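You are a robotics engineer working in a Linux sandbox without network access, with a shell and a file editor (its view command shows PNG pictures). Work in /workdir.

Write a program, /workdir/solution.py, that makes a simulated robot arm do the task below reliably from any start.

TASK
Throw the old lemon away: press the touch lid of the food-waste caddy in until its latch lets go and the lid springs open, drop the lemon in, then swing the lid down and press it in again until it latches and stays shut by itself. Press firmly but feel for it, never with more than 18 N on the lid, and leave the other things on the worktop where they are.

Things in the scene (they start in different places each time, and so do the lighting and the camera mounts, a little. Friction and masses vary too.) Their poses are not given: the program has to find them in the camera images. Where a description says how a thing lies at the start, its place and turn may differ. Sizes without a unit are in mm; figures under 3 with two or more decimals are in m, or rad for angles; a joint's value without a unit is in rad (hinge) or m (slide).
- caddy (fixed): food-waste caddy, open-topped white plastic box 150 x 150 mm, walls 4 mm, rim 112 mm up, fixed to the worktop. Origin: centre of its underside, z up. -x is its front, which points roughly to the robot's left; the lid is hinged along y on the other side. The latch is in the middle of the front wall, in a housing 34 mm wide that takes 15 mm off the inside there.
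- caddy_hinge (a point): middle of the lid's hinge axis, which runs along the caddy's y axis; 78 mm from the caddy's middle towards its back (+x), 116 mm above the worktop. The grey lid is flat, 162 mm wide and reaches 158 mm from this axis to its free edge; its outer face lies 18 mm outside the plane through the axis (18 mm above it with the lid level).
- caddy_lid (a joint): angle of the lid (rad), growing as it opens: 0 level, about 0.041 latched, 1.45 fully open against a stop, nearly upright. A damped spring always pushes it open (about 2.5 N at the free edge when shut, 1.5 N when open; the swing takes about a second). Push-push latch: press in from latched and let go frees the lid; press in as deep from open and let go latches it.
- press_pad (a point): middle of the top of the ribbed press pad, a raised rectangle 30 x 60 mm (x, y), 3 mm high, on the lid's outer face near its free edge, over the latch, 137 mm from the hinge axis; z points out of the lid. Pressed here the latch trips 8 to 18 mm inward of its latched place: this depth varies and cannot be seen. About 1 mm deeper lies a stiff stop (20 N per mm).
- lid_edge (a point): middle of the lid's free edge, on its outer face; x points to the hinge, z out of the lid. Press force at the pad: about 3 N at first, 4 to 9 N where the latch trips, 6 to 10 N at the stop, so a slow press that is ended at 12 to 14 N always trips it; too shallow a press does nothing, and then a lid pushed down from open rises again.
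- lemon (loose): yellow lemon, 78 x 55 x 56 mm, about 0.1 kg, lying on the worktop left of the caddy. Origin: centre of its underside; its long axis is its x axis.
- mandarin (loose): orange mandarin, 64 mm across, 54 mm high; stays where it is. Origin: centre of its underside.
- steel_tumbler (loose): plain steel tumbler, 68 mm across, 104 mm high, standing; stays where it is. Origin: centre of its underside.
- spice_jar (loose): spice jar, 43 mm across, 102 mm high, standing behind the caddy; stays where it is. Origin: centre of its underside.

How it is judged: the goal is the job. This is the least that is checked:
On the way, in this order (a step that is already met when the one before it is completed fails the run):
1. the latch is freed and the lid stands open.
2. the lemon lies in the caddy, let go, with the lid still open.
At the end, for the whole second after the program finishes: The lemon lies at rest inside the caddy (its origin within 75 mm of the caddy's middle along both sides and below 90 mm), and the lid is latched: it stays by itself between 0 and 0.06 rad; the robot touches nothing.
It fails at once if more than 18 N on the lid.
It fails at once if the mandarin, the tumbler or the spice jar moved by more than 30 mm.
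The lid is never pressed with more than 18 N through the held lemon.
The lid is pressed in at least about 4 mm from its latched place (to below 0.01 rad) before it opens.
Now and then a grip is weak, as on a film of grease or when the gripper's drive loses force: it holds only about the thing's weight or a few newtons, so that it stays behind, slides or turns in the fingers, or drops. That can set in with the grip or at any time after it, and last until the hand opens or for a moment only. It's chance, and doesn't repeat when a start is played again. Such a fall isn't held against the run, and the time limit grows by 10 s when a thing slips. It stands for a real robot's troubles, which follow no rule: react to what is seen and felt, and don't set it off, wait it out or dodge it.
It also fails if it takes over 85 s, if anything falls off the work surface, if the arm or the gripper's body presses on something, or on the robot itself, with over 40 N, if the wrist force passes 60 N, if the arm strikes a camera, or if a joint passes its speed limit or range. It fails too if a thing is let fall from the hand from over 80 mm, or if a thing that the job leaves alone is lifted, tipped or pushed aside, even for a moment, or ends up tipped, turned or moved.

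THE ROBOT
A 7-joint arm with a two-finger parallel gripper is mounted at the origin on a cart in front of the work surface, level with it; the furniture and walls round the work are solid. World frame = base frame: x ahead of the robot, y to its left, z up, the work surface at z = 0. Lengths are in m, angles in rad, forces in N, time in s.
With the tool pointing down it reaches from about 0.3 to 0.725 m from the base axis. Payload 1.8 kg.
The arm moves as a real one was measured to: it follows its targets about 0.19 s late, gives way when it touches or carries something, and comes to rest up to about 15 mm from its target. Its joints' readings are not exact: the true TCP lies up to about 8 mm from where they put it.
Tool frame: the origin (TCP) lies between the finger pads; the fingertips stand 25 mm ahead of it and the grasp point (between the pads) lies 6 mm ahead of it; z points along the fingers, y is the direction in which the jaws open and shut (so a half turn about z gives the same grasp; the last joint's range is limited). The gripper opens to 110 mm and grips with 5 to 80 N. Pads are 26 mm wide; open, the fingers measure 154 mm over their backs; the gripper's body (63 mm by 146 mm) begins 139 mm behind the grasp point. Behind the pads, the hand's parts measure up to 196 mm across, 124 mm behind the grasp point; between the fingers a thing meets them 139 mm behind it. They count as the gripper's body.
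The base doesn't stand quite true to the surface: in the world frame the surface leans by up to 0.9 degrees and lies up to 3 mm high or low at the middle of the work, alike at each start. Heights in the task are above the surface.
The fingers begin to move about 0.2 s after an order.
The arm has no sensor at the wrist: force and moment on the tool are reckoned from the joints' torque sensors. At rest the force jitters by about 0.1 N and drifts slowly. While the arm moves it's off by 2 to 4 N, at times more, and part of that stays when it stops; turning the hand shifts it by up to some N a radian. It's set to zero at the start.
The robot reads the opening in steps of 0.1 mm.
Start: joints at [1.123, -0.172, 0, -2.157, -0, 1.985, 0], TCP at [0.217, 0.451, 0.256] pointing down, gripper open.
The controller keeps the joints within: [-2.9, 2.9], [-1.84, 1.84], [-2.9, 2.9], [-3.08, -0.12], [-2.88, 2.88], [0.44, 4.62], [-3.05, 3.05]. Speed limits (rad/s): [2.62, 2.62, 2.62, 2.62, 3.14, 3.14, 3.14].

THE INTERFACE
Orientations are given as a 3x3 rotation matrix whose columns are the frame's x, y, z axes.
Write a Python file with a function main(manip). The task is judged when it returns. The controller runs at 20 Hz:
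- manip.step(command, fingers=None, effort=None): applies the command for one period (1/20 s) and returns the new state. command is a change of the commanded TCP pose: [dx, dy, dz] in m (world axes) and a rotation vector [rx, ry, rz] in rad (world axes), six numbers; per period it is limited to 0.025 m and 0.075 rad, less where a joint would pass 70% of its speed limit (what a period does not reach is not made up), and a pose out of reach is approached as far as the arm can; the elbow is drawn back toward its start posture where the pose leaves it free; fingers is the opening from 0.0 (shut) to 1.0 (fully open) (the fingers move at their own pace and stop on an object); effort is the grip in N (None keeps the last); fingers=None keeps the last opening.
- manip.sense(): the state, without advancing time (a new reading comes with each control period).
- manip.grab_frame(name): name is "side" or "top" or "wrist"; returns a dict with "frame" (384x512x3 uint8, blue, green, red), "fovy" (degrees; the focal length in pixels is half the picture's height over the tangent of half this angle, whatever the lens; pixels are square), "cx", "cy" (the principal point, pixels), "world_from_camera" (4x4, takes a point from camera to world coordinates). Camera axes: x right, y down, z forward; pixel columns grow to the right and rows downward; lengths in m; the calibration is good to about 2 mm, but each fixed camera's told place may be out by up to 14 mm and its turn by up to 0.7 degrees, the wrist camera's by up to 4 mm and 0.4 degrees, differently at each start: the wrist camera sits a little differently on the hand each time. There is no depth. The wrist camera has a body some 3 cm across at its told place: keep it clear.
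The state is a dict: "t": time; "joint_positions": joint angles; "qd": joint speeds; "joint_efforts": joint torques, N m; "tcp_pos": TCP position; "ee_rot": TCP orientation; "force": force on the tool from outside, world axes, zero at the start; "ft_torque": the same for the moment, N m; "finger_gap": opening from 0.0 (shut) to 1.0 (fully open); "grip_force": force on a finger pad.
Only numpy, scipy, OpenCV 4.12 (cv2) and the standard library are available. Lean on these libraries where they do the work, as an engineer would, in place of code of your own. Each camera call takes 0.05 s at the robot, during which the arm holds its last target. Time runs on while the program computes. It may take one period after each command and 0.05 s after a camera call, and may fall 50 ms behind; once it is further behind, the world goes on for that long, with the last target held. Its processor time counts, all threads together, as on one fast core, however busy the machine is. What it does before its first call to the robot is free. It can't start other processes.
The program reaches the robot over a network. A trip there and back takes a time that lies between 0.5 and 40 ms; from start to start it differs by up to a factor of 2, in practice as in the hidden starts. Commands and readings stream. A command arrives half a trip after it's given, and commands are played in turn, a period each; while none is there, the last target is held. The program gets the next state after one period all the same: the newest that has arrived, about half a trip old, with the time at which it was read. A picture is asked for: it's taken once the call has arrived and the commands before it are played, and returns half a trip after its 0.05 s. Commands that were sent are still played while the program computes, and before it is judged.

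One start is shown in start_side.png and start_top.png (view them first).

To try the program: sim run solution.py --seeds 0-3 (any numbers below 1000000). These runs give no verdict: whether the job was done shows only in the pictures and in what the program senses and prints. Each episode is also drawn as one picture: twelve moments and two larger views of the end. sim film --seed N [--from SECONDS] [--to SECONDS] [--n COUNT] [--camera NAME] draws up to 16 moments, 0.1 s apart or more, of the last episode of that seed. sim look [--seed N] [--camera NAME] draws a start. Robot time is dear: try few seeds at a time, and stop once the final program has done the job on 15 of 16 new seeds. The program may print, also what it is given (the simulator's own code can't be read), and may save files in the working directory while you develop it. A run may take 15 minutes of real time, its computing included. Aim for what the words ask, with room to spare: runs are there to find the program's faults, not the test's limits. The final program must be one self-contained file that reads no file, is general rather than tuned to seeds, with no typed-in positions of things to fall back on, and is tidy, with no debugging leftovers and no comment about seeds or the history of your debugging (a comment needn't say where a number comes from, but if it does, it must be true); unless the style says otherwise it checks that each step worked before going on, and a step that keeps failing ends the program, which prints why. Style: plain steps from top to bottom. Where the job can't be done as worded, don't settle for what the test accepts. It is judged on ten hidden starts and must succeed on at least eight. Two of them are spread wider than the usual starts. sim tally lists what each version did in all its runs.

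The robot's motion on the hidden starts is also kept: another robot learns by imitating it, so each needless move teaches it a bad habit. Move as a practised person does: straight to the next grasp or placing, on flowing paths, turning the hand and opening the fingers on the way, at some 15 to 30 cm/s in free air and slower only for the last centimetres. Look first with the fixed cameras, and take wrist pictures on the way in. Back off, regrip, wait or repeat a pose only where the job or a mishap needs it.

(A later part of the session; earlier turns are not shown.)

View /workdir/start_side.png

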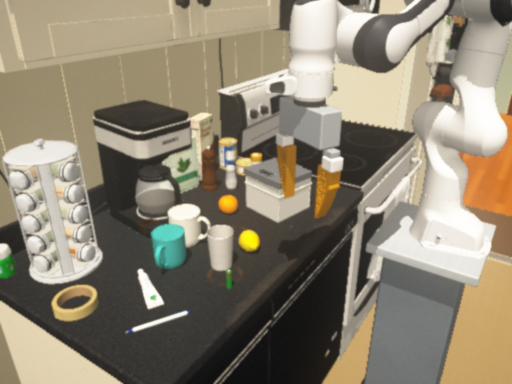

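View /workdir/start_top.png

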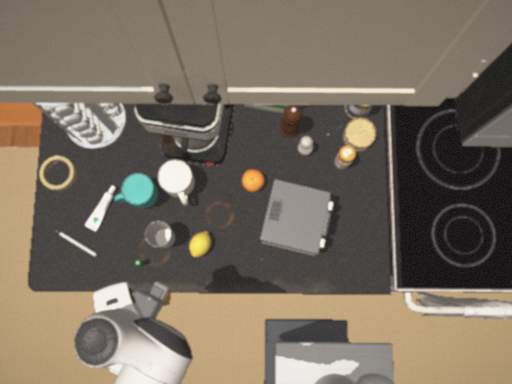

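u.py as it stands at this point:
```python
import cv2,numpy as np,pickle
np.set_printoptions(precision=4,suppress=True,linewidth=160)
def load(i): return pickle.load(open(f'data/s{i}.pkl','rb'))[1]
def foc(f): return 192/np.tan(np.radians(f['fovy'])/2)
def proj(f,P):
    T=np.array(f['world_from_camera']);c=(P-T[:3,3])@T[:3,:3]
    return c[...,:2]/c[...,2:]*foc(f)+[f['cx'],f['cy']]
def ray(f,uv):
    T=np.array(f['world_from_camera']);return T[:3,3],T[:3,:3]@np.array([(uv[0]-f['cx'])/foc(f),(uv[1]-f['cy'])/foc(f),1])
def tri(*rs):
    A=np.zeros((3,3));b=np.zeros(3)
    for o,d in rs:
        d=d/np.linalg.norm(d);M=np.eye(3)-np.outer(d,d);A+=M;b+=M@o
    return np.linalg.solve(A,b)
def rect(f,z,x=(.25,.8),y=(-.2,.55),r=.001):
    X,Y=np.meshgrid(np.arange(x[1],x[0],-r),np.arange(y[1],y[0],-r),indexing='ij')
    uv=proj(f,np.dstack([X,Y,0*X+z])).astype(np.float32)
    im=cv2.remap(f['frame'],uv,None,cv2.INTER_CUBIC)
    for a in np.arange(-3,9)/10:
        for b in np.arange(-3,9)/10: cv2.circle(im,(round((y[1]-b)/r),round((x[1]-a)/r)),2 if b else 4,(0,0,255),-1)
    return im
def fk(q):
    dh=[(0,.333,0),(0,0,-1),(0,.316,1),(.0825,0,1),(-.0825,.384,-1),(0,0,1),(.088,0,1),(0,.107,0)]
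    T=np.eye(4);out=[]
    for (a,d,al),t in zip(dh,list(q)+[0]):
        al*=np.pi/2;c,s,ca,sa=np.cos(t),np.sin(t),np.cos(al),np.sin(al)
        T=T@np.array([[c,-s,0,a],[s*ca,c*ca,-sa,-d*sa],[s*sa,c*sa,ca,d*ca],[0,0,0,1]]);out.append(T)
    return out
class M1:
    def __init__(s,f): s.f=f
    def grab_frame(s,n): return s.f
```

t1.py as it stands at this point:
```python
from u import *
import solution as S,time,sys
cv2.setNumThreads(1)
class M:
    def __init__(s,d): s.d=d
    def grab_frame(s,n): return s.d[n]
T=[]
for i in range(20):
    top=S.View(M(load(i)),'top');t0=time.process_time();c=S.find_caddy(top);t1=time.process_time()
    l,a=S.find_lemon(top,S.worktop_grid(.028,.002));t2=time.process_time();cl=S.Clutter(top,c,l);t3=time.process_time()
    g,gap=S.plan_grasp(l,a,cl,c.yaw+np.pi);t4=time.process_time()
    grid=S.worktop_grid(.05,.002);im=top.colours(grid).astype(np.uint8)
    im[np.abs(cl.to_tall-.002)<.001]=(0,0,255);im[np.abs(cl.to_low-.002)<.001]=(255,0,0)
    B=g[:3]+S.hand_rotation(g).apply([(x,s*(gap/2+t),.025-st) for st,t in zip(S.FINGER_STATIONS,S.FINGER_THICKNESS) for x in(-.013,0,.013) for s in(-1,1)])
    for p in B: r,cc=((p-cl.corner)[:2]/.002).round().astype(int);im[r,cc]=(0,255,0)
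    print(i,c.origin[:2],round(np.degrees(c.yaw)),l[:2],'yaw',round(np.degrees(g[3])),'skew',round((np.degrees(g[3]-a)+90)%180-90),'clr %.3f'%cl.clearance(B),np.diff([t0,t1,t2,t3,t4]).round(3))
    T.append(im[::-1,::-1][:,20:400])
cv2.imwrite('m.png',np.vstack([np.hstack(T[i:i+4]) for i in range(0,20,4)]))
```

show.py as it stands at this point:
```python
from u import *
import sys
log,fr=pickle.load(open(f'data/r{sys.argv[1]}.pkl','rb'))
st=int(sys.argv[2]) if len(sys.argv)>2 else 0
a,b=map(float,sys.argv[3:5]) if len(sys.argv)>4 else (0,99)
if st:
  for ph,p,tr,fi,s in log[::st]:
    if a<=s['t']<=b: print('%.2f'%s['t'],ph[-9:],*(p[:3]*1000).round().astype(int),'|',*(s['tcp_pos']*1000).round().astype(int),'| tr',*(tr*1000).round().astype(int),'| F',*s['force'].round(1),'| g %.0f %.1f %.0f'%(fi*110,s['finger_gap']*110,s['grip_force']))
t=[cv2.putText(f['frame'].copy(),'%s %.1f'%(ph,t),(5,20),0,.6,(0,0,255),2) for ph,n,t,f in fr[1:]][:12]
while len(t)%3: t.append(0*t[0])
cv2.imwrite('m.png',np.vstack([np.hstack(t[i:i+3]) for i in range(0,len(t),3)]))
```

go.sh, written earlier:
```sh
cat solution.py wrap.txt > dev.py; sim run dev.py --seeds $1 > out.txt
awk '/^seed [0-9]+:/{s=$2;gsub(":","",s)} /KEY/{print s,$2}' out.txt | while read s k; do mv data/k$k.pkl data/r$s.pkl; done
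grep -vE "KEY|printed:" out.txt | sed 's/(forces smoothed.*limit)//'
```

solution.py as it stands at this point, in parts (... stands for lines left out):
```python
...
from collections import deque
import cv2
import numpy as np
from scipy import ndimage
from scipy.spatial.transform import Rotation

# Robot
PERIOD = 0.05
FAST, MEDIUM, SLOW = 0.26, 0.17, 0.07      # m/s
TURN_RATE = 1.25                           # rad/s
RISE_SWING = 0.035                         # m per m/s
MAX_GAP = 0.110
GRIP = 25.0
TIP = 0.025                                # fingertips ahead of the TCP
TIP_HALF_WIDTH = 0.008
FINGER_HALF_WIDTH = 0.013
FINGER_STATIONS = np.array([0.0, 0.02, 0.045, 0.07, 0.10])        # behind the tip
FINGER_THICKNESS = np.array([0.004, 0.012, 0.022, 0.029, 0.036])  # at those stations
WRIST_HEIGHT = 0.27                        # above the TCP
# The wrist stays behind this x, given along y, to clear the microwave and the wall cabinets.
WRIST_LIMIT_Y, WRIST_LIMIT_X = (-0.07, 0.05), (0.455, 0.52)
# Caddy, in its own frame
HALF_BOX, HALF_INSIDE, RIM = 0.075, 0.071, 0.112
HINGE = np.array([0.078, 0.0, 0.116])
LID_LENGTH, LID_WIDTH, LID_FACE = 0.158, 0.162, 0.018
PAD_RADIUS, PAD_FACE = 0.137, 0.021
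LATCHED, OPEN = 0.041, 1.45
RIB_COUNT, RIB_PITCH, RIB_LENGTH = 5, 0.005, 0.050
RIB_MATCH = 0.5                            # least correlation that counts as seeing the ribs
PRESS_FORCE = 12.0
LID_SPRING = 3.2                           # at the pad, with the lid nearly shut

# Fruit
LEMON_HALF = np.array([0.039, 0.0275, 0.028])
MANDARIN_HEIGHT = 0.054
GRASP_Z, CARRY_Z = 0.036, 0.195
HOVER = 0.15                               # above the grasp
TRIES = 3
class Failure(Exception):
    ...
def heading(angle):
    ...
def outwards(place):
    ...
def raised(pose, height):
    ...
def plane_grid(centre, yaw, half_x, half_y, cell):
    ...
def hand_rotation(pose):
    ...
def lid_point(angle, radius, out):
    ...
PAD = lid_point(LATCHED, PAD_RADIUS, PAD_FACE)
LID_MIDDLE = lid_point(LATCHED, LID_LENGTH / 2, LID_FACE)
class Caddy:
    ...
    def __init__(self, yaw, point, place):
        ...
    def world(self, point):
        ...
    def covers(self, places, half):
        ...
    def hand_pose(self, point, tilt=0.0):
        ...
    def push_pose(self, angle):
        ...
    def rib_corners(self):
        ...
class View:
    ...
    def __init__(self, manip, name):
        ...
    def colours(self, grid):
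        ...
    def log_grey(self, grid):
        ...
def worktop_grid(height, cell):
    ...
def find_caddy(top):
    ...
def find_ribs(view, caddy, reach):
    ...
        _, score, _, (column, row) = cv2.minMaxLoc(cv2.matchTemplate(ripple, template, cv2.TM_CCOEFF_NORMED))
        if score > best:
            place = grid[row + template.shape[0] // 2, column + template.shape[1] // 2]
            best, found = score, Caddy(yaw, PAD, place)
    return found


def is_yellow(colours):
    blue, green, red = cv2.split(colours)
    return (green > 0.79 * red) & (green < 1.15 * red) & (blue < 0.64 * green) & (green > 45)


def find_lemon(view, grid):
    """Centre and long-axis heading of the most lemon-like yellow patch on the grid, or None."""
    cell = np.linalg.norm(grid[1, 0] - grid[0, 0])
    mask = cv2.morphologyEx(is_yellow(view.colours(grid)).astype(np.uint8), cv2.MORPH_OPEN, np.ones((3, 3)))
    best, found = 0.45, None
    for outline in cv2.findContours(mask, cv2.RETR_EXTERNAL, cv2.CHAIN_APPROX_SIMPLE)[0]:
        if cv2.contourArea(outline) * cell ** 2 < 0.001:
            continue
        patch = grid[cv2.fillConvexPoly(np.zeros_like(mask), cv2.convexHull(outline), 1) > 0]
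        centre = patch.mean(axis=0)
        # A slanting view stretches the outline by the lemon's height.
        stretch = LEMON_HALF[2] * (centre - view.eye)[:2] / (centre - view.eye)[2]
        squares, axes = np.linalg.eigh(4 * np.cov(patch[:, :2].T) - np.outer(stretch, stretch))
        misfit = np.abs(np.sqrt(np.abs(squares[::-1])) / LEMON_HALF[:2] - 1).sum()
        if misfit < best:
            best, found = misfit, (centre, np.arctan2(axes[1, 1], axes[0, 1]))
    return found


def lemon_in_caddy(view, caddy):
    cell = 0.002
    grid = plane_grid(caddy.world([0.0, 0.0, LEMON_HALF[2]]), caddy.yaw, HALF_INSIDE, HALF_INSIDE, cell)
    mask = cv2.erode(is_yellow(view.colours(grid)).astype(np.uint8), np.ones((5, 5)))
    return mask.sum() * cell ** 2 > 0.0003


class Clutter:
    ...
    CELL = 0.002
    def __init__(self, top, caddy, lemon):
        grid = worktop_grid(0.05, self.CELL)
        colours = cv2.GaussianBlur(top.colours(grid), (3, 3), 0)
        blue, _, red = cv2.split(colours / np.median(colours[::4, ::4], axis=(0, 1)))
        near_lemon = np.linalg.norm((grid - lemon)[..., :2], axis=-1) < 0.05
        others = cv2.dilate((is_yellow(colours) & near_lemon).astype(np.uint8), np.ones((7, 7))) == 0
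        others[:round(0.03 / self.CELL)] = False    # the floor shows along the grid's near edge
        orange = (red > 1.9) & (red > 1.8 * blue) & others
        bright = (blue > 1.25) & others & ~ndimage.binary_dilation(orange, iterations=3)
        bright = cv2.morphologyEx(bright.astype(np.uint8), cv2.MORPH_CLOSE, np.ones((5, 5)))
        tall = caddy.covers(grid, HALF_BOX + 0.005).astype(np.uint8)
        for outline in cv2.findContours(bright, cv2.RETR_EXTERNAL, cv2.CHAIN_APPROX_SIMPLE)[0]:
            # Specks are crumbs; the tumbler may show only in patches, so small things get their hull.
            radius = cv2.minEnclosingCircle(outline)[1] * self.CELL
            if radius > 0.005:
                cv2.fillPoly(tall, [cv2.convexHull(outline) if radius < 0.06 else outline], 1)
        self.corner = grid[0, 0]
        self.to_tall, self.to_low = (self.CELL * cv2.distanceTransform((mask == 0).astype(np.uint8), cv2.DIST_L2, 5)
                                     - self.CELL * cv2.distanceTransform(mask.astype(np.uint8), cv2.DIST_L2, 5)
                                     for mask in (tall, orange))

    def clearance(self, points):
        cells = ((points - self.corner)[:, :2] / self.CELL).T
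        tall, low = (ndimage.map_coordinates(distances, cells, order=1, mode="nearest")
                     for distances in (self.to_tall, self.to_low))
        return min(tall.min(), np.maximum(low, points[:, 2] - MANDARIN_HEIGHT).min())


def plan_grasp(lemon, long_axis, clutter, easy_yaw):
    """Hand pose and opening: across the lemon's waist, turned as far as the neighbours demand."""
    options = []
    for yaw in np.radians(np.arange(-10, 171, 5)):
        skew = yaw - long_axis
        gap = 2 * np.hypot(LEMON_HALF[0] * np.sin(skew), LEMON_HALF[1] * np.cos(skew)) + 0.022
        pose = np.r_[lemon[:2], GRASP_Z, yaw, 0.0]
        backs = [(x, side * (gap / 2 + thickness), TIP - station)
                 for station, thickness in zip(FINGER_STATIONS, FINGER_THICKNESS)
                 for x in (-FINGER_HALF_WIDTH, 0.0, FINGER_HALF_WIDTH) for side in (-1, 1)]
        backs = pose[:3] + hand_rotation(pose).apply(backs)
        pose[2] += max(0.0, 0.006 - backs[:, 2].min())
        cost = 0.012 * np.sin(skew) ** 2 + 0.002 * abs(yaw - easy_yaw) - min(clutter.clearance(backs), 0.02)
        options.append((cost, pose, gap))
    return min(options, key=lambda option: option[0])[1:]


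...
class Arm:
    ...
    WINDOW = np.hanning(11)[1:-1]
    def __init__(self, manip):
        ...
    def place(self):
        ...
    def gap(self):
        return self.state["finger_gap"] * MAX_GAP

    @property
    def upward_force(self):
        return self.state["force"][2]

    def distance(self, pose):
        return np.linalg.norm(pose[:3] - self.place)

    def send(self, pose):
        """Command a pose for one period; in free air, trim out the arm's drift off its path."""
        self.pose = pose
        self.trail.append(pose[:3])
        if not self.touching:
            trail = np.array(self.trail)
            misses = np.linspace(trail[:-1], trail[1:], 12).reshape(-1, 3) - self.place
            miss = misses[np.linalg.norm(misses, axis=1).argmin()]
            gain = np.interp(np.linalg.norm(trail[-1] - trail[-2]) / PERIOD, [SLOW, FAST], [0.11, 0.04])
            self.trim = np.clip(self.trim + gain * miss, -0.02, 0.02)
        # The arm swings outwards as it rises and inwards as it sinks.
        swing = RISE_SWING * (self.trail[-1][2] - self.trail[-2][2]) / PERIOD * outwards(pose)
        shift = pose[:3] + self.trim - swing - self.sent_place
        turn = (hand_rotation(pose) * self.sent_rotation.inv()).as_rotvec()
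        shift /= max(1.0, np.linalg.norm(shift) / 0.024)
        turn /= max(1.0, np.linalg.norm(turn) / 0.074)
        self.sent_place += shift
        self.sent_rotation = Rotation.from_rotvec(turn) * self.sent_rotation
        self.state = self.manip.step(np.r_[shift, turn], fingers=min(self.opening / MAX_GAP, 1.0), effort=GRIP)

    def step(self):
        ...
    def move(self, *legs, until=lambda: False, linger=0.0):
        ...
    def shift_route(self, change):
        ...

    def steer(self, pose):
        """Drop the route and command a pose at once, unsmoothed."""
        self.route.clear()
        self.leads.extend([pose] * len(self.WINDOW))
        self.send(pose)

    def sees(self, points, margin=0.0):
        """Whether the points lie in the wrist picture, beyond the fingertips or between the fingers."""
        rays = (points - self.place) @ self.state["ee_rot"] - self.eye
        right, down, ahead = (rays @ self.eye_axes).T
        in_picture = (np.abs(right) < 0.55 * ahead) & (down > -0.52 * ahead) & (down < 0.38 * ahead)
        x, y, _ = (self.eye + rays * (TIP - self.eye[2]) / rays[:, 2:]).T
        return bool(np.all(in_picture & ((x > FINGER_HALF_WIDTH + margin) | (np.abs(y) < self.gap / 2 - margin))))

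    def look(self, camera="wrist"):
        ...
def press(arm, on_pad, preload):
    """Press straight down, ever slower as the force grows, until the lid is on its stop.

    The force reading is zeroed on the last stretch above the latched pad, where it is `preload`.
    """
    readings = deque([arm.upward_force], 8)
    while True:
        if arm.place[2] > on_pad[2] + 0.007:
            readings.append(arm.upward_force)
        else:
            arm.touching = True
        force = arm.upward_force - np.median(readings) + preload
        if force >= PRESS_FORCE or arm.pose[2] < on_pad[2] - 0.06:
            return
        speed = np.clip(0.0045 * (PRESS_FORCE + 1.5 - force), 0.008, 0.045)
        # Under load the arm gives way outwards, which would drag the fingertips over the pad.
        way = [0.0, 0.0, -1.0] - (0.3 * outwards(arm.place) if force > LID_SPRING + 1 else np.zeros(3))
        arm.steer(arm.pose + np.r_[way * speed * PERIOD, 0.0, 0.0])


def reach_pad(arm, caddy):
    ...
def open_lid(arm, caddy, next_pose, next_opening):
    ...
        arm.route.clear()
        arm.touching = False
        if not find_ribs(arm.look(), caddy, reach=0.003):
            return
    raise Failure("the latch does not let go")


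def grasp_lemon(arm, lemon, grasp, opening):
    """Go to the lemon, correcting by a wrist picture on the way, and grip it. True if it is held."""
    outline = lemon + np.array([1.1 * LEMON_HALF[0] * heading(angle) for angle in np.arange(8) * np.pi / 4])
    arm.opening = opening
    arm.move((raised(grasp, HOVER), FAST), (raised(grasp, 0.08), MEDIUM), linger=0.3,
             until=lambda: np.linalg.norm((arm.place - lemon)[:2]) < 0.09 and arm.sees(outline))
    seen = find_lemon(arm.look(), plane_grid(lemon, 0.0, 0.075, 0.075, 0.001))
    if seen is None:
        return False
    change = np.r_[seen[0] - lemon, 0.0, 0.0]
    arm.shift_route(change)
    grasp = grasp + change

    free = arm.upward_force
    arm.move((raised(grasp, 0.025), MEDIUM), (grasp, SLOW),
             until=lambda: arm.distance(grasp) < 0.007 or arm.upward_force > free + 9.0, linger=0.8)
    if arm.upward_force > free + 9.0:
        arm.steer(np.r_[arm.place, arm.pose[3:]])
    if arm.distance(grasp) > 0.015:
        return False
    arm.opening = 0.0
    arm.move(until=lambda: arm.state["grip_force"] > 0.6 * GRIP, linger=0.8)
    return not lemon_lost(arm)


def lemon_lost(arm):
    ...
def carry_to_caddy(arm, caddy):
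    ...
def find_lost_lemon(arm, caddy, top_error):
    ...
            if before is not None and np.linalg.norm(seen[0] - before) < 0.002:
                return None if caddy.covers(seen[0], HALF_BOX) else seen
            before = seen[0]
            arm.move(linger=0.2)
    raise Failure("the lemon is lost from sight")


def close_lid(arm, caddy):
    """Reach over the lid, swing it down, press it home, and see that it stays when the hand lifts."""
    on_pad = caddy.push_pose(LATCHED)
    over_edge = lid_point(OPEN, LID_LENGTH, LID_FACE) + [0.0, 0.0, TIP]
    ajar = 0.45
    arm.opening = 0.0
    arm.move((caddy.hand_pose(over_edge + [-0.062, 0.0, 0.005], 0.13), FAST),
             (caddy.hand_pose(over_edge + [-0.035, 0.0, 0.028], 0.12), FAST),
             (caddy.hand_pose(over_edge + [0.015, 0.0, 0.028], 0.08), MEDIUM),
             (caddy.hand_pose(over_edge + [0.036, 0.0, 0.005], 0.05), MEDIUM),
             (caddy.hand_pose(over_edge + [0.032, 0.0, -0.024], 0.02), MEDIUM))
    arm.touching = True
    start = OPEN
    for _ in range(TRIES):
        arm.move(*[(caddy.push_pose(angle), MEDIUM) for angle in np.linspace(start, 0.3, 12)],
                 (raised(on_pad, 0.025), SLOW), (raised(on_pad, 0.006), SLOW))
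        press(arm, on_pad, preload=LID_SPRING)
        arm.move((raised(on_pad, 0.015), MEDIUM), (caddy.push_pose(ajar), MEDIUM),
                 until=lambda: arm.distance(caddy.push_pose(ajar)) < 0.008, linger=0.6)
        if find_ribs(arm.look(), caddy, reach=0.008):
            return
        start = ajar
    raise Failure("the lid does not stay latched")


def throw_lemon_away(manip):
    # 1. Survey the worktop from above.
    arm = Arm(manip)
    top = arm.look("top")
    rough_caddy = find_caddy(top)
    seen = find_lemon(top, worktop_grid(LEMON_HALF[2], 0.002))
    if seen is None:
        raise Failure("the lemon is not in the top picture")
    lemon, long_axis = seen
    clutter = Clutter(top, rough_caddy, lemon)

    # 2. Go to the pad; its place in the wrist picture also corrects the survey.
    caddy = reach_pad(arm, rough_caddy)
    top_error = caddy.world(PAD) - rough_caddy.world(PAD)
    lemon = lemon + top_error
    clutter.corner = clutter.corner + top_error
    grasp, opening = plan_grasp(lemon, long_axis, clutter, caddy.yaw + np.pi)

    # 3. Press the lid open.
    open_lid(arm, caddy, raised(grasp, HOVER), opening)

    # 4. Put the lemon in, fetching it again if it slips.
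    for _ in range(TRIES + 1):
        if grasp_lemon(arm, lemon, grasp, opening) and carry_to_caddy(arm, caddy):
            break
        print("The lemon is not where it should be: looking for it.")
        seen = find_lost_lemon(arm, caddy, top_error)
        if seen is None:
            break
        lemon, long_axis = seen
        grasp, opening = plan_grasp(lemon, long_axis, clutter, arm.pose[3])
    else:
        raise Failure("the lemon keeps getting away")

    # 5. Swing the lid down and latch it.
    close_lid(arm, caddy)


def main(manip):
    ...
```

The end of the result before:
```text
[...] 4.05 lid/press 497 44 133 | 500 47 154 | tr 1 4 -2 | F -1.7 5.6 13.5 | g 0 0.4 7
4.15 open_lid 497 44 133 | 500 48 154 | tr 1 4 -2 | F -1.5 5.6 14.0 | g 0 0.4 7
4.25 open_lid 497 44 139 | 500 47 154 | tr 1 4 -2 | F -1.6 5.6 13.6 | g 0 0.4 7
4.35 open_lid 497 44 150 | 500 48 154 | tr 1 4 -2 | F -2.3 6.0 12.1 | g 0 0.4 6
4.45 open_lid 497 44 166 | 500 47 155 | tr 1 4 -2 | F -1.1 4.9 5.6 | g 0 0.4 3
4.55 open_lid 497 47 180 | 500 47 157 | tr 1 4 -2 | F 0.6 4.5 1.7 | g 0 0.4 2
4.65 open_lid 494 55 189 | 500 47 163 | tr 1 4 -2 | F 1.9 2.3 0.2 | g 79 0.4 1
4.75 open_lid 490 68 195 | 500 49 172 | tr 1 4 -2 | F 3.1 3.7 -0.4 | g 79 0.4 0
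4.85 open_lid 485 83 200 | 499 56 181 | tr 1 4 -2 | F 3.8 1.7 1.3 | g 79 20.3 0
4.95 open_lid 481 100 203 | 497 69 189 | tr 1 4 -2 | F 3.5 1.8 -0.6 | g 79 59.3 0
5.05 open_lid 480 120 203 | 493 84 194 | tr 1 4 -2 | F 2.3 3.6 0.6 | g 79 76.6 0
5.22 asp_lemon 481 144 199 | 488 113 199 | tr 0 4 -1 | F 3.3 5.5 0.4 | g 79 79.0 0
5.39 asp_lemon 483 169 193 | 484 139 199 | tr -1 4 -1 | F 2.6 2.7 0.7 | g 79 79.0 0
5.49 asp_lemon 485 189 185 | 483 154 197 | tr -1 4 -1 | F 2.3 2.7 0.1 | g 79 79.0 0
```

```bash
cd /workdir; cat > t2.py <<'E'
from u import *
import glob,solution as S
src=open('solution.py').read().replace("        if misfit < best","        c=view.colours(grid)[cv2.fillPoly(np.zeros_like(mask),[outline],1)>0];L.append((round(float(misfit),2),centre[:2].round(2).tolist(),round(float(np.median(c[:,1]/c[:,2])),2),round(float(np.median(c[:,0]/c[:,1])),2),round(float(np.percentile(c[:,0]/c[:,1],90)),2)))\n        if misfit < best");Q={};exec(src,Q)
def f(n,fr):
    Q['L']=[];Q['find_lemon'](S.View(M1(fr),''),S.worktop_grid(.028,.002));print(n,[x for x in sorted(Q['L']) if x[0]<.9])
for i in range(20): f(i,load(i)['top'])
for p in sorted(glob.glob('data/r*.pkl')):
    for ph,n,t,fr in pickle.load(open(p,'rb'))[1][2:5]: f(p[5:-4]+ph,fr)
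for n,s,fr in pickle.load(open('data/p_58220.pkl','rb'))[1]:
    if n=='wrist':f('p',fr)
E
python3 t2.py
```

```text
0 [(0.07, [0.47, 0.17], 0.91, 0.48, 0.54)]
1 [(0.06, [0.48, 0.23], 0.87, 0.46, 0.54)]
2 [(0.14, [0.58, 0.32], 0.88, 0.47, 0.54)]
3 [(0.06, [0.36, 0.33], 0.9, 0.48, 0.54)]
4 [(0.04, [0.43, 0.4], 0.91, 0.47, 0.54)]
5 [(0.04, [0.52, 0.16], 0.91, 0.47, 0.53), (0.85, [0.63, 0.28], 0.84, 0.45, 0.46)]
6 [(0.06, [0.39, 0.3], 0.89, 0.47, 0.55)]
7 [(0.06, [0.45, 0.22], 0.9, 0.47, 0.54)]
8 [(0.06, [0.36, 0.23], 0.92, 0.47, 0.54), (0.75, [0.62, 0.24], 0.86, 0.45, 0.46)]
9 [(0.07, [0.45, 0.3], 0.87, 0.45, 0.53)]
10 [(0.07, [0.43, 0.38], 0.88, 0.48, 0.55)]
11 [(0.04, [0.43, 0.25], 0.88, 0.48, 0.55)]
12 [(0.07, [0.47, 0.38], 0.9, 0.47, 0.55)]
13 [(0.06, [0.48, 0.39], 0.89, 0.48, 0.56)]
14 [(0.11, [0.54, 0.2], 0.9, 0.48, 0.54)]
15 [(0.02, [0.42, 0.3], 0.9, 0.47, 0.55)]
16 [(0.05, [0.49, 0.35], 0.9, 0.46, 0.54)]
17 [(0.08, [0.4, 0.44], 0.84, 0.46, 0.55)]
18 [(0.06, [0.43, 0.42], 0.89, 0.47, 0.55)]
19 [(0.05, [0.41, 0.23], 0.89, 0.48, 0.55)]
r0reach_pad [(0.07, [0.46, 0.16], 0.97, 0.54, 0.61), (0.47, [0.61, 0.22], 0.88, 0.52, 0.54)]
r0open_lid [(0.07, [0.46, 0.16], 0.96, 0.51, 0.58)]
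r0grasp_lemon [(0.07, [0.46, 0.16], 0.96, 0.52, 0.59), (0.81, [0.61, 0.22], 0.86, 0.51, 0.53)]
r1reach_pad [(0.08, [0.49, 0.2], 0.87, 0.47, 0.57), (0.36, [0.6, 0.26], 0.93, 0.55, 0.58)]
r1open_lid [(0.08, [0.49, 0.2], 0.86, 0.46, 0.55), (0.31, [0.59, 0.26], 0.93, 0.56, 0.6)]
r1grasp_lemon [(0.07, [0.49, 0.2], 0.85, 0.46, 0.5), (0.31, [0.6, 0.26], 0.93, 0.55, 0.58)]
r14reach_pad [(0.13, [0.55, 0.18], 0.97, 0.55, 0.63)]
r14open_lid [(0.09, [0.55, 0.18], 0.86, 0.46, 0.5)]
r14grasp_lemon [(0.09, [0.55, 0.18], 0.87, 0.47, 0.55)]
r17reach_pad [(0.44, [0.62, 0.22], 0.91, 0.52, 0.54)]
r17open_lid [(0.33, [0.61, 0.22], 0.94, 0.55, 0.58)]
r17grasp_lemon [(0.08, [0.42, 0.42], 0.94, 0.51, 0.62)]
r2reach_pad [(0.51, [0.61, 0.23], 0.92, 0.53, 0.56)]
r2open_lid [(0.73, [0.61, 0.23], 0.9, 0.52, 0.54)]
r2grasp_lemon [(0.08, [0.57, 0.3], 0.96, 0.52, 0.61), (0.28, [0.61, 0.22], 0.94, 0.55, 0.59)]
p [(0.08, [0.49, 0.2], 0.91, 0.47, 0.54)]
p [(0.1, [0.49, 0.2], 0.92, 0.47, 0.54)]
p [(0.08, [0.49, 0.2], 0.87, 0.47, 0.59), (0.33, [0.59, 0.26], 0.93, 0.56, 0.59)]
p [(0.07, [0.49, 0.2], 0.87, 0.47, 0.59), (0.34, [0.59, 0.26], 0.94, 0.56, 0.6)]
p [(0.08, [0.49, 0.2], 0.89, 0.48, 0.6), (0.32, [0.6, 0.26], 0.93, 0.56, 0.59)]
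p []
```

```bash
cd /workdir; python3 - <<'E'
s=open('solution.py').read()
def rep(a,b):
    global s
    assert s.count(a)==1,a
    s=s.replace(a,b)
def block(a,b,new):
    global s
    s=s[:s.index(a)]+new+s[s.index(b):]
rep("[SLOW, FAST], [0.11, 0.04]","[SLOW, MEDIUM, FAST], [0.1, 0.06, 0.005]")
rep("RIB_MATCH = 0.5 ","RIB_MATCH = 0.6 ")
rep("np.clip(0.0045 * (PRESS_FORCE + 1.5 - force), 0.008, 0.045)","np.clip(0.004 * (PRESS_FORCE + 1.5 - force), 0.008, 0.045)")
rep("GRIP = 25.0\n","GRIP = 25.0\nBLOCKED_FORCE = 9.0                        # upward force that ends a descent\n")
block("def is_yellow","def lemon_in_caddy",'''def is_yellow(colours, least_green=0.76):
    blue, green, red = cv2.split(colours)
    return (green > least_green * red) & (green < 1.15 * red) & (blue < 0.66 * green) & (green > 45)


def find_lemon(view, grid, clutter=None):
    """Centre and long-axis heading of the most lemon-like yellow patch on the grid, or None."""
    cell = np.linalg.norm(grid[1, 0] - grid[0, 0])
    colours = view.colours(grid)
    if clutter:
        colours[clutter.is_orange(grid)] = 0    # in bright light the mandarin looks yellow too
    outlines = []
    for least_green in (0.73, 0.79, 0.85):      # the light's tint varies
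        mask = cv2.morphologyEx(is_yellow(colours, least_green).astype(np.uint8), cv2.MORPH_OPEN, np.ones((3, 3)))
        outlines += cv2.findContours(mask, cv2.RETR_EXTERNAL, cv2.CHAIN_APPROX_SIMPLE)[0]
    best, found = 0.4, None
    for outline in outlines:
        cut_off = outline.min() == 0 or np.any(outline[:, 0, ::-1] + 1 == grid.shape[:2])
        if cut_off or cv2.contourArea(outline) * cell ** 2 < 0.0016:
            continue
        patch = grid[cv2.fillConvexPoly(np.zeros(grid.shape[:2], np.uint8), cv2.convexHull(outline), 1) > 0]
        centre = patch.mean(axis=0)
        # A slanting view stretches the outline by the lemon's height.
        stretch = LEMON_HALF[2] * (centre - view.eye)[:2] / (centre - view.eye)[2]
        squares, axes = np.linalg.eigh(4 * np.cov(patch[:, :2].T) - np.outer(stretch, stretch))
        misfit = np.abs(np.sqrt(np.abs(squares[::-1])) / LEMON_HALF[:2] - 1).sum()
        if misfit < best:
            best, found = misfit, (centre, np.arctan2(axes[1, 1], axes[0, 1]))
    return found


''')
block("        self.to_tall, self.to_low =","def plan_grasp",'''        self.to_tall, self.to_orange = self.distance_map(tall), self.distance_map(orange)

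    def distance_map(self, mask):
        """Distance to the mask, negative inside it."""
        outside, inside = (cv2.distanceTransform(side.astype(np.uint8), cv2.DIST_L2, 5)
                           for side in (mask == 0, mask > 0))
        return self.CELL * (outside - inside)

    def read(self, distances, points):
        cells = np.moveaxis((points - self.corner)[..., :2] / self.CELL, -1, 0)
        return ndimage.map_coordinates(distances, cells, order=1, mode="nearest")

    def is_orange(self, points):
        return self.read(self.to_orange, points) < 0.002

    def clearance(self, points):
        to_mandarin = np.maximum(self.read(self.to_orange, points), points[:, 2] - MANDARIN_HEIGHT)
        return min(self.read(self.to_tall, points).min(), to_mandarin.min())


''')
rep('''    def distance(self, pose):''','''    @property
    def blocked(self):
        return self.upward_force > BLOCKED_FORCE

    @property
    def empty(self):
        """Whether the fingers have closed further than the lemon would let them."""
        return self.gap < 1.3 * LEMON_HALF[1]

    def distance(self, pose):''')
rep('''    def sees(self''','''    def halt(self):
        self.steer(np.r_[self.place, self.pose[3:]])

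    def sees(self''')
block("def grasp_lemon","def close_lid",'''def grasp_lemon(arm, lemon, grasp, opening, clutter):
    """Go to the lemon, correcting by a wrist picture on the way, and grip it. True if it is held."""
    outline = lemon + np.array([1.1 * LEMON_HALF[0] * heading(angle) for angle in np.arange(8) * np.pi / 4])
    arm.opening = opening
    arm.move((raised(grasp, HOVER), FAST), (raised(grasp, 0.08), MEDIUM), linger=0.3,
             until=lambda: np.linalg.norm((arm.place - lemon)[:2]) < 0.07 and arm.sees(outline))
    seen = find_lemon(arm.look(), plane_grid(lemon, 0.0, 0.075, 0.075, 0.001), clutter)
    if seen is None:
        return False
    change = np.r_[seen[0] - lemon, 0.0, 0.0]
    arm.shift_route(change)
    grasp = grasp + change

    arm.move((raised(grasp, 0.025), MEDIUM), (grasp, SLOW),
             until=lambda: arm.distance(grasp) < 0.009 or arm.blocked, linger=0.8)
    if arm.blocked:
        arm.halt()
    if arm.distance(grasp) > 0.015:
        return False
    arm.opening = 0.0
    arm.move(until=lambda: arm.gap < opening - 0.015 and arm.state["grip_force"] > 0.5, linger=0.6)
    return not arm.empty


def carry_to_caddy(arm, caddy):
    """Lower the lemon into the caddy as far as the fingers fit, and let go. True if it lies inside."""
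    tilt = 0.13    # keeps the gripper's body off the open lid
    if arm.move((raised(arm.pose, CARRY_Z - arm.pose[2]), FAST), until=lambda: arm.empty):
        return False

    opening = arm.gap + 0.015
    depth = np.interp(HALF_INSIDE - 0.012 - opening / 2, FINGER_THICKNESS, FINGER_STATIONS)
    drop = caddy.hand_pose([0.002, 0.0, RIM], tilt)
    drop[:3] += hand_rotation(drop).apply([0.0, 0.0, np.clip(depth, 0.04, 0.065) - TIP])
    arm.move((raised(drop, CARRY_Z - drop[2]), FAST), (raised(drop, 0.02), MEDIUM), (drop, SLOW),
             until=lambda: arm.empty or arm.distance(drop) < 0.014 or arm.blocked, linger=0.8)
    if arm.empty:
        return False
    if arm.blocked:
        arm.halt()
    if arm.distance(drop) > 0.025:
        raise Failure("the way into the caddy is blocked")

    arm.opening = opening
    arm.move(until=lambda: arm.gap > opening - 0.012, linger=0.6)
    arm.move((caddy.hand_pose([0.005, 0.0, 0.25], tilt), FAST), until=lambda: arm.place[2] > RIM + TIP)
    return lemon_in_caddy(arm.look(), caddy)


def find_lost_lemon(arm, caddy, clutter, top_error):
    """After a mishap, rise and find where the lemon comes to rest. None if that is in the caddy."""
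    arm.route.clear()
    lookout = raised(arm.leads[-1], CARRY_Z - arm.leads[-1][2])
    arm.move((lookout, FAST), until=lambda: arm.place[2] > RIM + TIP, linger=0.6)
    arm.opening = max(arm.opening, 2 * LEMON_HALF[0])
    arm.move(until=lambda: arm.gap > arm.opening - 0.01, linger=0.5)
    grid = worktop_grid(LEMON_HALF[2], 0.002)
    for pose in (lookout, caddy.hand_pose([0.01, 0.0, 0.26], 0.1), caddy.hand_pose([-0.3, -0.08, 0.26])):
        arm.move((pose, FAST), until=lambda: arm.distance(pose) < 0.03, linger=0.5)
        before = None
        for _ in range(20):
            wrist = arm.look()
            if caddy.covers(arm.place, 0.04) and lemon_in_caddy(wrist, caddy):
                return None
            seen = find_lemon(wrist, grid, clutter)
            if seen is None:
                top = arm.look("top")
                top.eye = top.eye + top_error
                seen = find_lemon(top, grid, clutter)
                if seen is None and lemon_in_caddy(top, caddy):
                    return None
            if seen is None:
                break
            if caddy.covers(seen[0], HALF_BOX):
                return None
            if before is not None and np.linalg.norm(seen[0] - before) < 0.002:
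                return seen
            before = seen[0]
            arm.move(linger=0.2)
    raise Failure("the lemon is lost from sight")


''')
rep("grasp_lemon(arm, lemon, grasp, opening) and","grasp_lemon(arm, lemon, grasp, opening, clutter) and")
rep("= find_lost_lemon(arm, caddy, top_error)","= find_lost_lemon(arm, caddy, clutter, top_error)")
open('solution.py','w').write(s)
E
python3 t1.py | cut -d'[' -f3 | head -20 | paste - -; bash go.sh 3,4,8,9,12,13,16,19 | grep -v drawn; python3 summ.py 3 4 8 9 12 13 16 19
```

View /workdir/m.png

```text
seed 3: ran (18.82 s)
  peaks : {'wrist_N': 12.28, 'joint_speed': 0.55}
    Done: the lemon is in the caddy and the lid is latched.
seed 4: ran (19.91 s, 0.05 s of it while the program computed)
  peaks : {'wrist_N': 12.98, 'joint_speed': 0.25}
    Done: the lemon is in the caddy and the lid is latched.
seed 8: ran (18.77 s)
  peaks : {'wrist_N': 14.35, 'joint_speed': 0.47}
    Done: the lemon is in the caddy and the lid is latched.
seed 9: ran (16.83 s)
  peaks : {'wrist_N': 14.0, 'joint_speed': 0.33}
    Done: the lemon is in the caddy and the lid is latched.
seed 12: ran (18.81 s, 0.08 s of it while the program computed)
  peaks : {'wrist_N': 14.17, 'joint_speed': 0.24}
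    Done: the lemon is in the caddy and the lid is latched.
seed 13: ran (20.08 s)
  peaks : {'wrist_N': 12.17, 'joint_speed': 0.32}
    Done: the lemon is in the caddy and the lid is latched.
seed 16: ran (18.53 s)
  peaks : {'wrist_N': 11.58, 'joint_speed': 0.49}
    Done: the lemon is in the caddy and the lid is latched.
seed 19: ran (18.62 s)
  peaks : {'wrist_N': 13.09, 'joint_speed': 0.35}
    Done: the lemon is in the caddy and the lid is latched.
8 run
3: n7 ribs 0.83 err [5. 3.] -1 open [0.39] shut [(0.87, 2)] lem [-1.  4.] dev 4 gap 50-50 minG 25 | tare -0.9 zmin 152 | tare 1.7 zmin 152
4: n7 ribs 0.91 err [ 18. -11.] 0 open [0.28] shut [(0.75, 2)] lem [-2.  4.] dev 7 gap 51-51 minG 25 | tare 1.1 zmin 153 | tare 2.6 zmin 153
8: n7 ribs 0.83 err [ 5. -1.] 0 open [0.15] shut [(0.87, 2)] lem [-1.  2.] dev 5 gap 50-50 minG 25 | tare 0.9 zmin 151 | tare 2.2 zmin 150
9: n7 ribs 0.89 err [ -2. -12.] 1 open [0.53] shut [(0.92, 3)] lem [-2.  4.] dev 6 gap 50-50 minG 25 | tare -0.9 zmin 155 | tare 1.7 zmin 155
12: n7 ribs 0.86 err [  8. -20.] 2 open [0.4] shut [(0.93, 2)] lem [-3.  6.] dev 6 gap 50-50 minG 25 | tare 0.5 zmin 152 | tare 2.5 zmin 153
13: n7 ribs 0.87 err [ -6. -13.] -2 open [0.33] shut [(0.89, 2)] lem [-1. -2.] dev 6 gap 50-50 minG 25 | tare 0.9 zmin 151 | tare 2.7 zmin 151
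16: n7 ribs 0.87 err [13.  1.] -2 open [0.39] shut [(0.81, 2)] lem [-5.  5.] dev 6 gap 52-52 minG 24 | tare 0.8 zmin 156 | tare 3.6 zmin 155
19: n7 ribs 0.85 err [ -5. -22.] 2 open [0.22] shut [(0.83, 3)] lem [-1. -1.] dev 5 gap 51-51 minG 25 | tare -0.4 zmin 154 | tare 1.3 zmin 154
Traceback (most recent call last):
  File "/workdir/t1.py", line 13, in <module>
    im[np.abs(cl.to_tall-.002)<.001]=(0,0,255);im[np.abs(cl.to_low-.002)<.001]=(255,0,0)
                                                         ^^^^^^^^^
AttributeError: 'Clutter' object has no attribute 'to_low'
```

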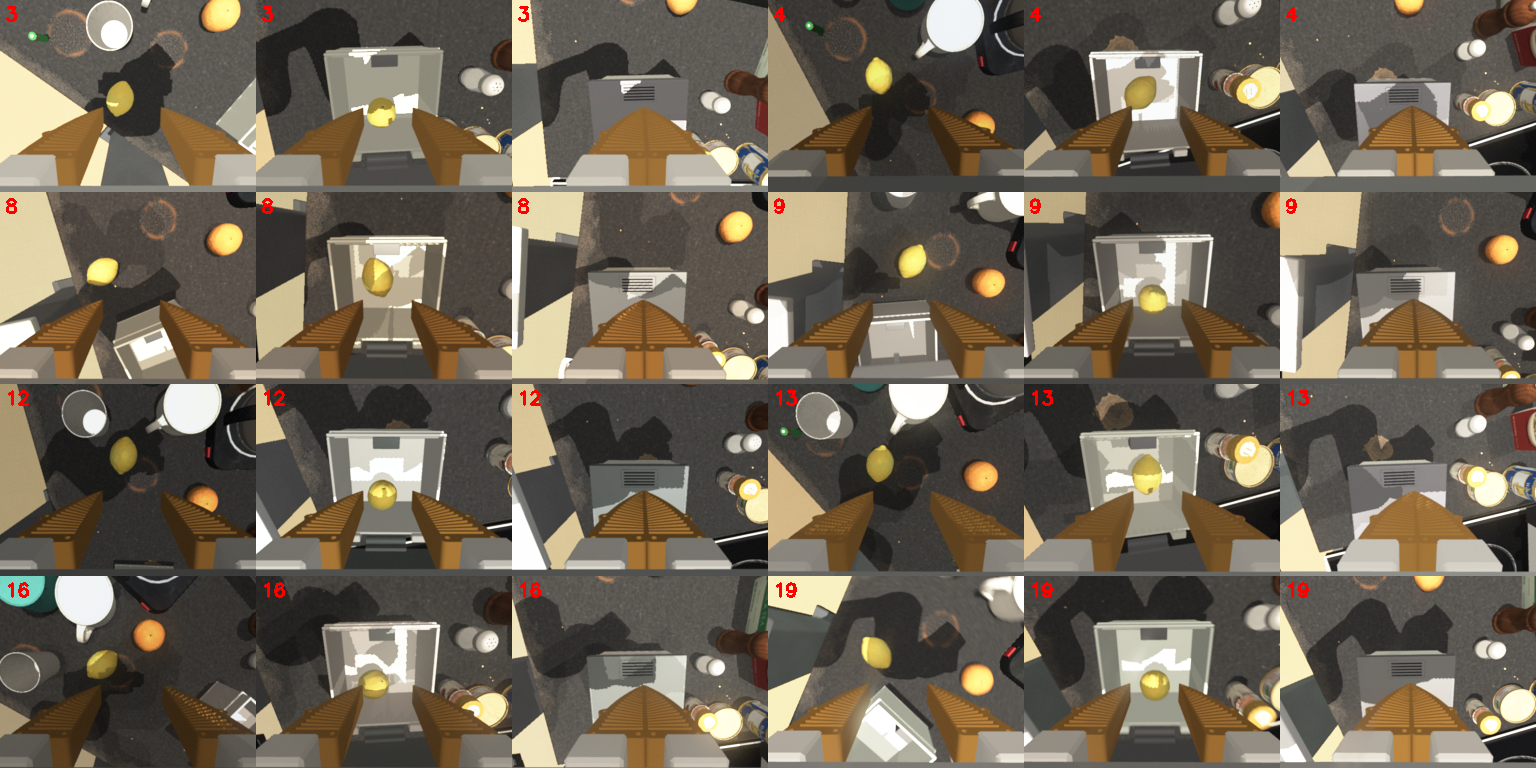

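```bash
cd /workdir; sed -i 's/to_low/to_orange/' t1.py; python3 show.py 12 2 7.3 12.6 | cut -c1-120; sim film --seed 12 --from 7.6 --to 13.6 --n 16 --camera wrist;  sim film --seed 12 --from 10.8 --to 12.3 --n 16 --camera wrist
```

```text
7.33 asp_lemon 475 366 39 | 474 368 49 | tr -3 -2 -3 | F -3.1 -0.5 1.3 | g 78 78.0 0
7.42 asp_lemon 475 366 36 | 473 366 42 | tr -3 -2 -3 | F -1.2 -0.5 1.3 | g 78 78.0 0
7.53 asp_lemon 475 366 36 | 473 365 38 | tr -2 -2 -3 | F -1.7 -0.9 0.8 | g 0 78.0 0
7.62 asp_lemon 475 366 36 | 472 364 36 | tr -2 -2 -3 | F -0.9 -0.4 1.3 | g 0 78.0 0
7.72 asp_lemon 475 366 36 | 472 364 35 | tr -1 -1 -3 | F -1.5 -0.5 1.2 | g 0 63.9 0
7.83 _to_caddy 475 366 36 | 473 364 36 | tr -1 -1 -2 | F -1.3 -0.4 1.3 | g 0 50.0 25
7.92 _to_caddy 475 366 40 | 473 364 35 | tr 0 -1 -2 | F -1.6 -0.8 2.2 | g 0 50.0 25
8.03 _to_caddy 475 366 53 | 473 364 35 | tr 0 0 -2 | F -1.5 -1.1 2.5 | g 0 50.0 25
8.12 _to_caddy 475 366 75 | 473 364 36 | tr 0 0 -2 | F -1.1 -0.5 -1.2 | g 0 50.0 25
8.22 _to_caddy 475 366 101 | 475 366 41 | tr 0 0 -2 | F -1.7 0.5 -4.5 | g 0 50.0 25
8.32 _to_caddy 475 366 127 | 476 366 55 | tr 0 0 -2 | F -2.0 -1.0 -4.7 | g 0 50.0 25
8.43 _to_caddy 475 366 153 | 475 365 78 | tr 0 0 -2 | F -1.5 -0.2 -3.2 | g 0 50.0 25
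8.53 _to_caddy 475 365 175 | 476 364 107 | tr 0 0 -2 | F -1.0 0.7 -2.9 | g 0 50.0 25
8.62 _to_caddy 475 357 190 | 476 363 137 | tr 0 0 -2 | F -2.8 -0.5 -0.7 | g 0 50.0 25
8.72 _to_caddy 474 339 194 | 477 362 165 | tr 0 1 -2 | F -1.6 1.5 -0.1 | g 0 50.0 25
8.82 _to_caddy 473 314 195 | 478 358 184 | tr 0 1 -2 | F -1.7 1.2 0.4 | g 0 50.0 25
8.93 _to_caddy 472 288 195 | 480 347 192 | tr 0 1 -2 | F -2.2 3.0 0.0 | g 0 50.0 25
9.03 _to_caddy 470 262 195 | 483 329 193 | tr 0 1 -2 | F -1.2 2.9 0.7 | g 0 50.0 25
9.12 _to_caddy 469 237 195 | 484 305 190 | tr 0 1 -2 | F -0.9 1.5 -0.8 | g 0 50.0 25
9.22 _to_caddy 468 211 195 | 484 277 187 | tr -1 1 -2 | F -1.1 -0.3 -1.2 | g 0 50.0 25
9.32 _to_caddy 467 185 195 | 484 248 186 | tr -1 1 -2 | F -1.7 0.9 -0.6 | g 0 50.0 25
9.43 _to_caddy 466 159 195 | 483 221 186 | tr -1 1 -2 | F -2.1 0.0 -2.7 | g 0 50.0 25
9.53 _to_caddy 465 133 195 | 481 194 187 | tr -1 1 -2 | F -0.7 0.8 -1.2 | g 0 50.0 25
9.62 _to_caddy 464 107 195 | 479 168 188 | tr -1 1 -2 | F -1.1 0.8 -0.4 | g 0 50.0 25
9.72 _to_caddy 463 81 195 | 477 141 188 | tr -1 1 -2 | F -1.7 0.4 -1.3 | g 0 50.0 25
9.82 _to_caddy 462 55 195 | 475 115 189 | tr -1 1 -2 | F -0.6 0.9 -2.0 | g 0 50.0 25
9.93 _to_caddy 460 30 194 | 473 88 189 | tr -2 1 -1 | F -1.1 2.1 -0.5 | g 0 50.0 25
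10.03 _to_caddy 460 11 190 | 471 62 189 | tr -2 1 -1 | F -0.9 0.6 -1.2 | g 0 50.0 25
10.12 _to_caddy 459 2 179 | 468 36 189 | tr -4 1 0 | F 0.3 0.1 -1.1 | g 0 50.0 25
10.22 _to_caddy 459 0 163 | 465 16 186 | tr -5 1 1 | F -1.0 0.4 -0.3 | g 0 50.0 25
10.32 _to_caddy 459 -1 146 | 464 4 180 | tr -5 1 1 | F 0.5 -1.3 -0.0 | g 0 50.0 25
10.43 _to_caddy 459 -1 129 | 462 0 169 | tr -6 1 1 | F -1.6 -0.6 1.0 | g 0 50.0 25
10.53 _to_caddy 459 -1 113 | 461 1 154 | tr -6 1 1 | F -2.0 -1.0 1.1 | g 0 50.0 25
10.62 _to_caddy 459 -1 99 | 459 2 137 | tr -6 0 1 | F -1.3 0.6 -0.1 | g 0 50.0 25
10.72 _to_caddy 459 -1 89 | 458 3 119 | tr -6 0 1 | F -1.7 -0.9 -0.8 | g 0 50.0 25
10.82 _to_caddy 459 -1 83 | 456 3 104 | tr -6 -1 1 | F -1.5 -0.6 0.1 | g 0 50.0 25
10.93 _to_caddy 459 -1 78 | 454 2 92 | tr -5 -2 1 | F -1.9 -1.3 -0.8 | g 0 50.0 25
11.03 _to_caddy 459 -1 77 | 454 1 83 | tr -4 -2 1 | F -2.0 0.0 -0.8 | g 65 50.0 25
11.12 _to_caddy 459 -1 76 | 453 0 79 | tr -3 -2 1 | F -2.0 0.3 -0.8 | g 65 50.0 25
11.22 _to_caddy 459 -1 76 | 454 -1 77 | tr -2 -2 1 | F -2.0 -1.3 -1.0 | g 65 51.7 3
11.32 _to_caddy 459 -1 77 | 454 -1 77 | tr -1 -2 1 | F -2.5 -1.3 0.7 | g 65 63.3 0
11.43 _to_caddy 459 0 81 | 455 -1 77 | tr 0 -2 1 | F -2.4 -1.3 1.0 | g 65 64.8 0
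11.53 _to_caddy 459 0 94 | 455 -1 77 | tr 1 -2 1 | F -2.4 -1.1 0.9 | g 65 65.0 0
11.62 _to_caddy 459 0 116 | 456 -1 78 | tr 1 -2 1 | F -2.3 -0.3 -0.8 | g 65 65.0 0
11.72 _to_caddy 459 0 141 | 458 0 84 | tr 1 -2 1 | F -2.8 0.5 -1.7 | g 65 65.0 0
11.82 _to_caddy 459 0 167 | 458 0 99 | tr 1 -2 1 | F -1.9 -0.4 -3.9 | g 65 65.0 0
11.93 _to_caddy 459 1 193 | 458 0 123 | tr 1 -2 1 | F -1.5 0.7 -0.9 | g 65 65.0 0
12.11 close_lid 459 1 219 | 460 -1 178 | tr 1 -2 1 | F -2.5 -0.4 -0.3 | g 0 65.0 0
12.21 close_lid 459 0 242 | 461 -1 201 | tr 1 -2 1 | F -2.1 -0.9 -0.0 | g 0 65.0 0
12.31 close_lid 459 -2 264 | 459 -2 218 | tr 1 -2 1 | F -0.6 -0.0 -1.2 | g 0 63.5 0
12.41 close_lid 458 -8 287 | 458 -4 236 | tr 1 -2 1 | F -3.3 1.0 -1.5 | g 0 32.9 0
12.51 close_lid 455 -18 308 | 457 -7 256 | tr 1 -2 1 | F -1.4 0.6 -1.0 | g 0 4.8 0
picture: /workdir/pics/part_0_12.png
picture: /workdir/pics/part_1_12.png
```

View /workdir/pics/part_0_12.png

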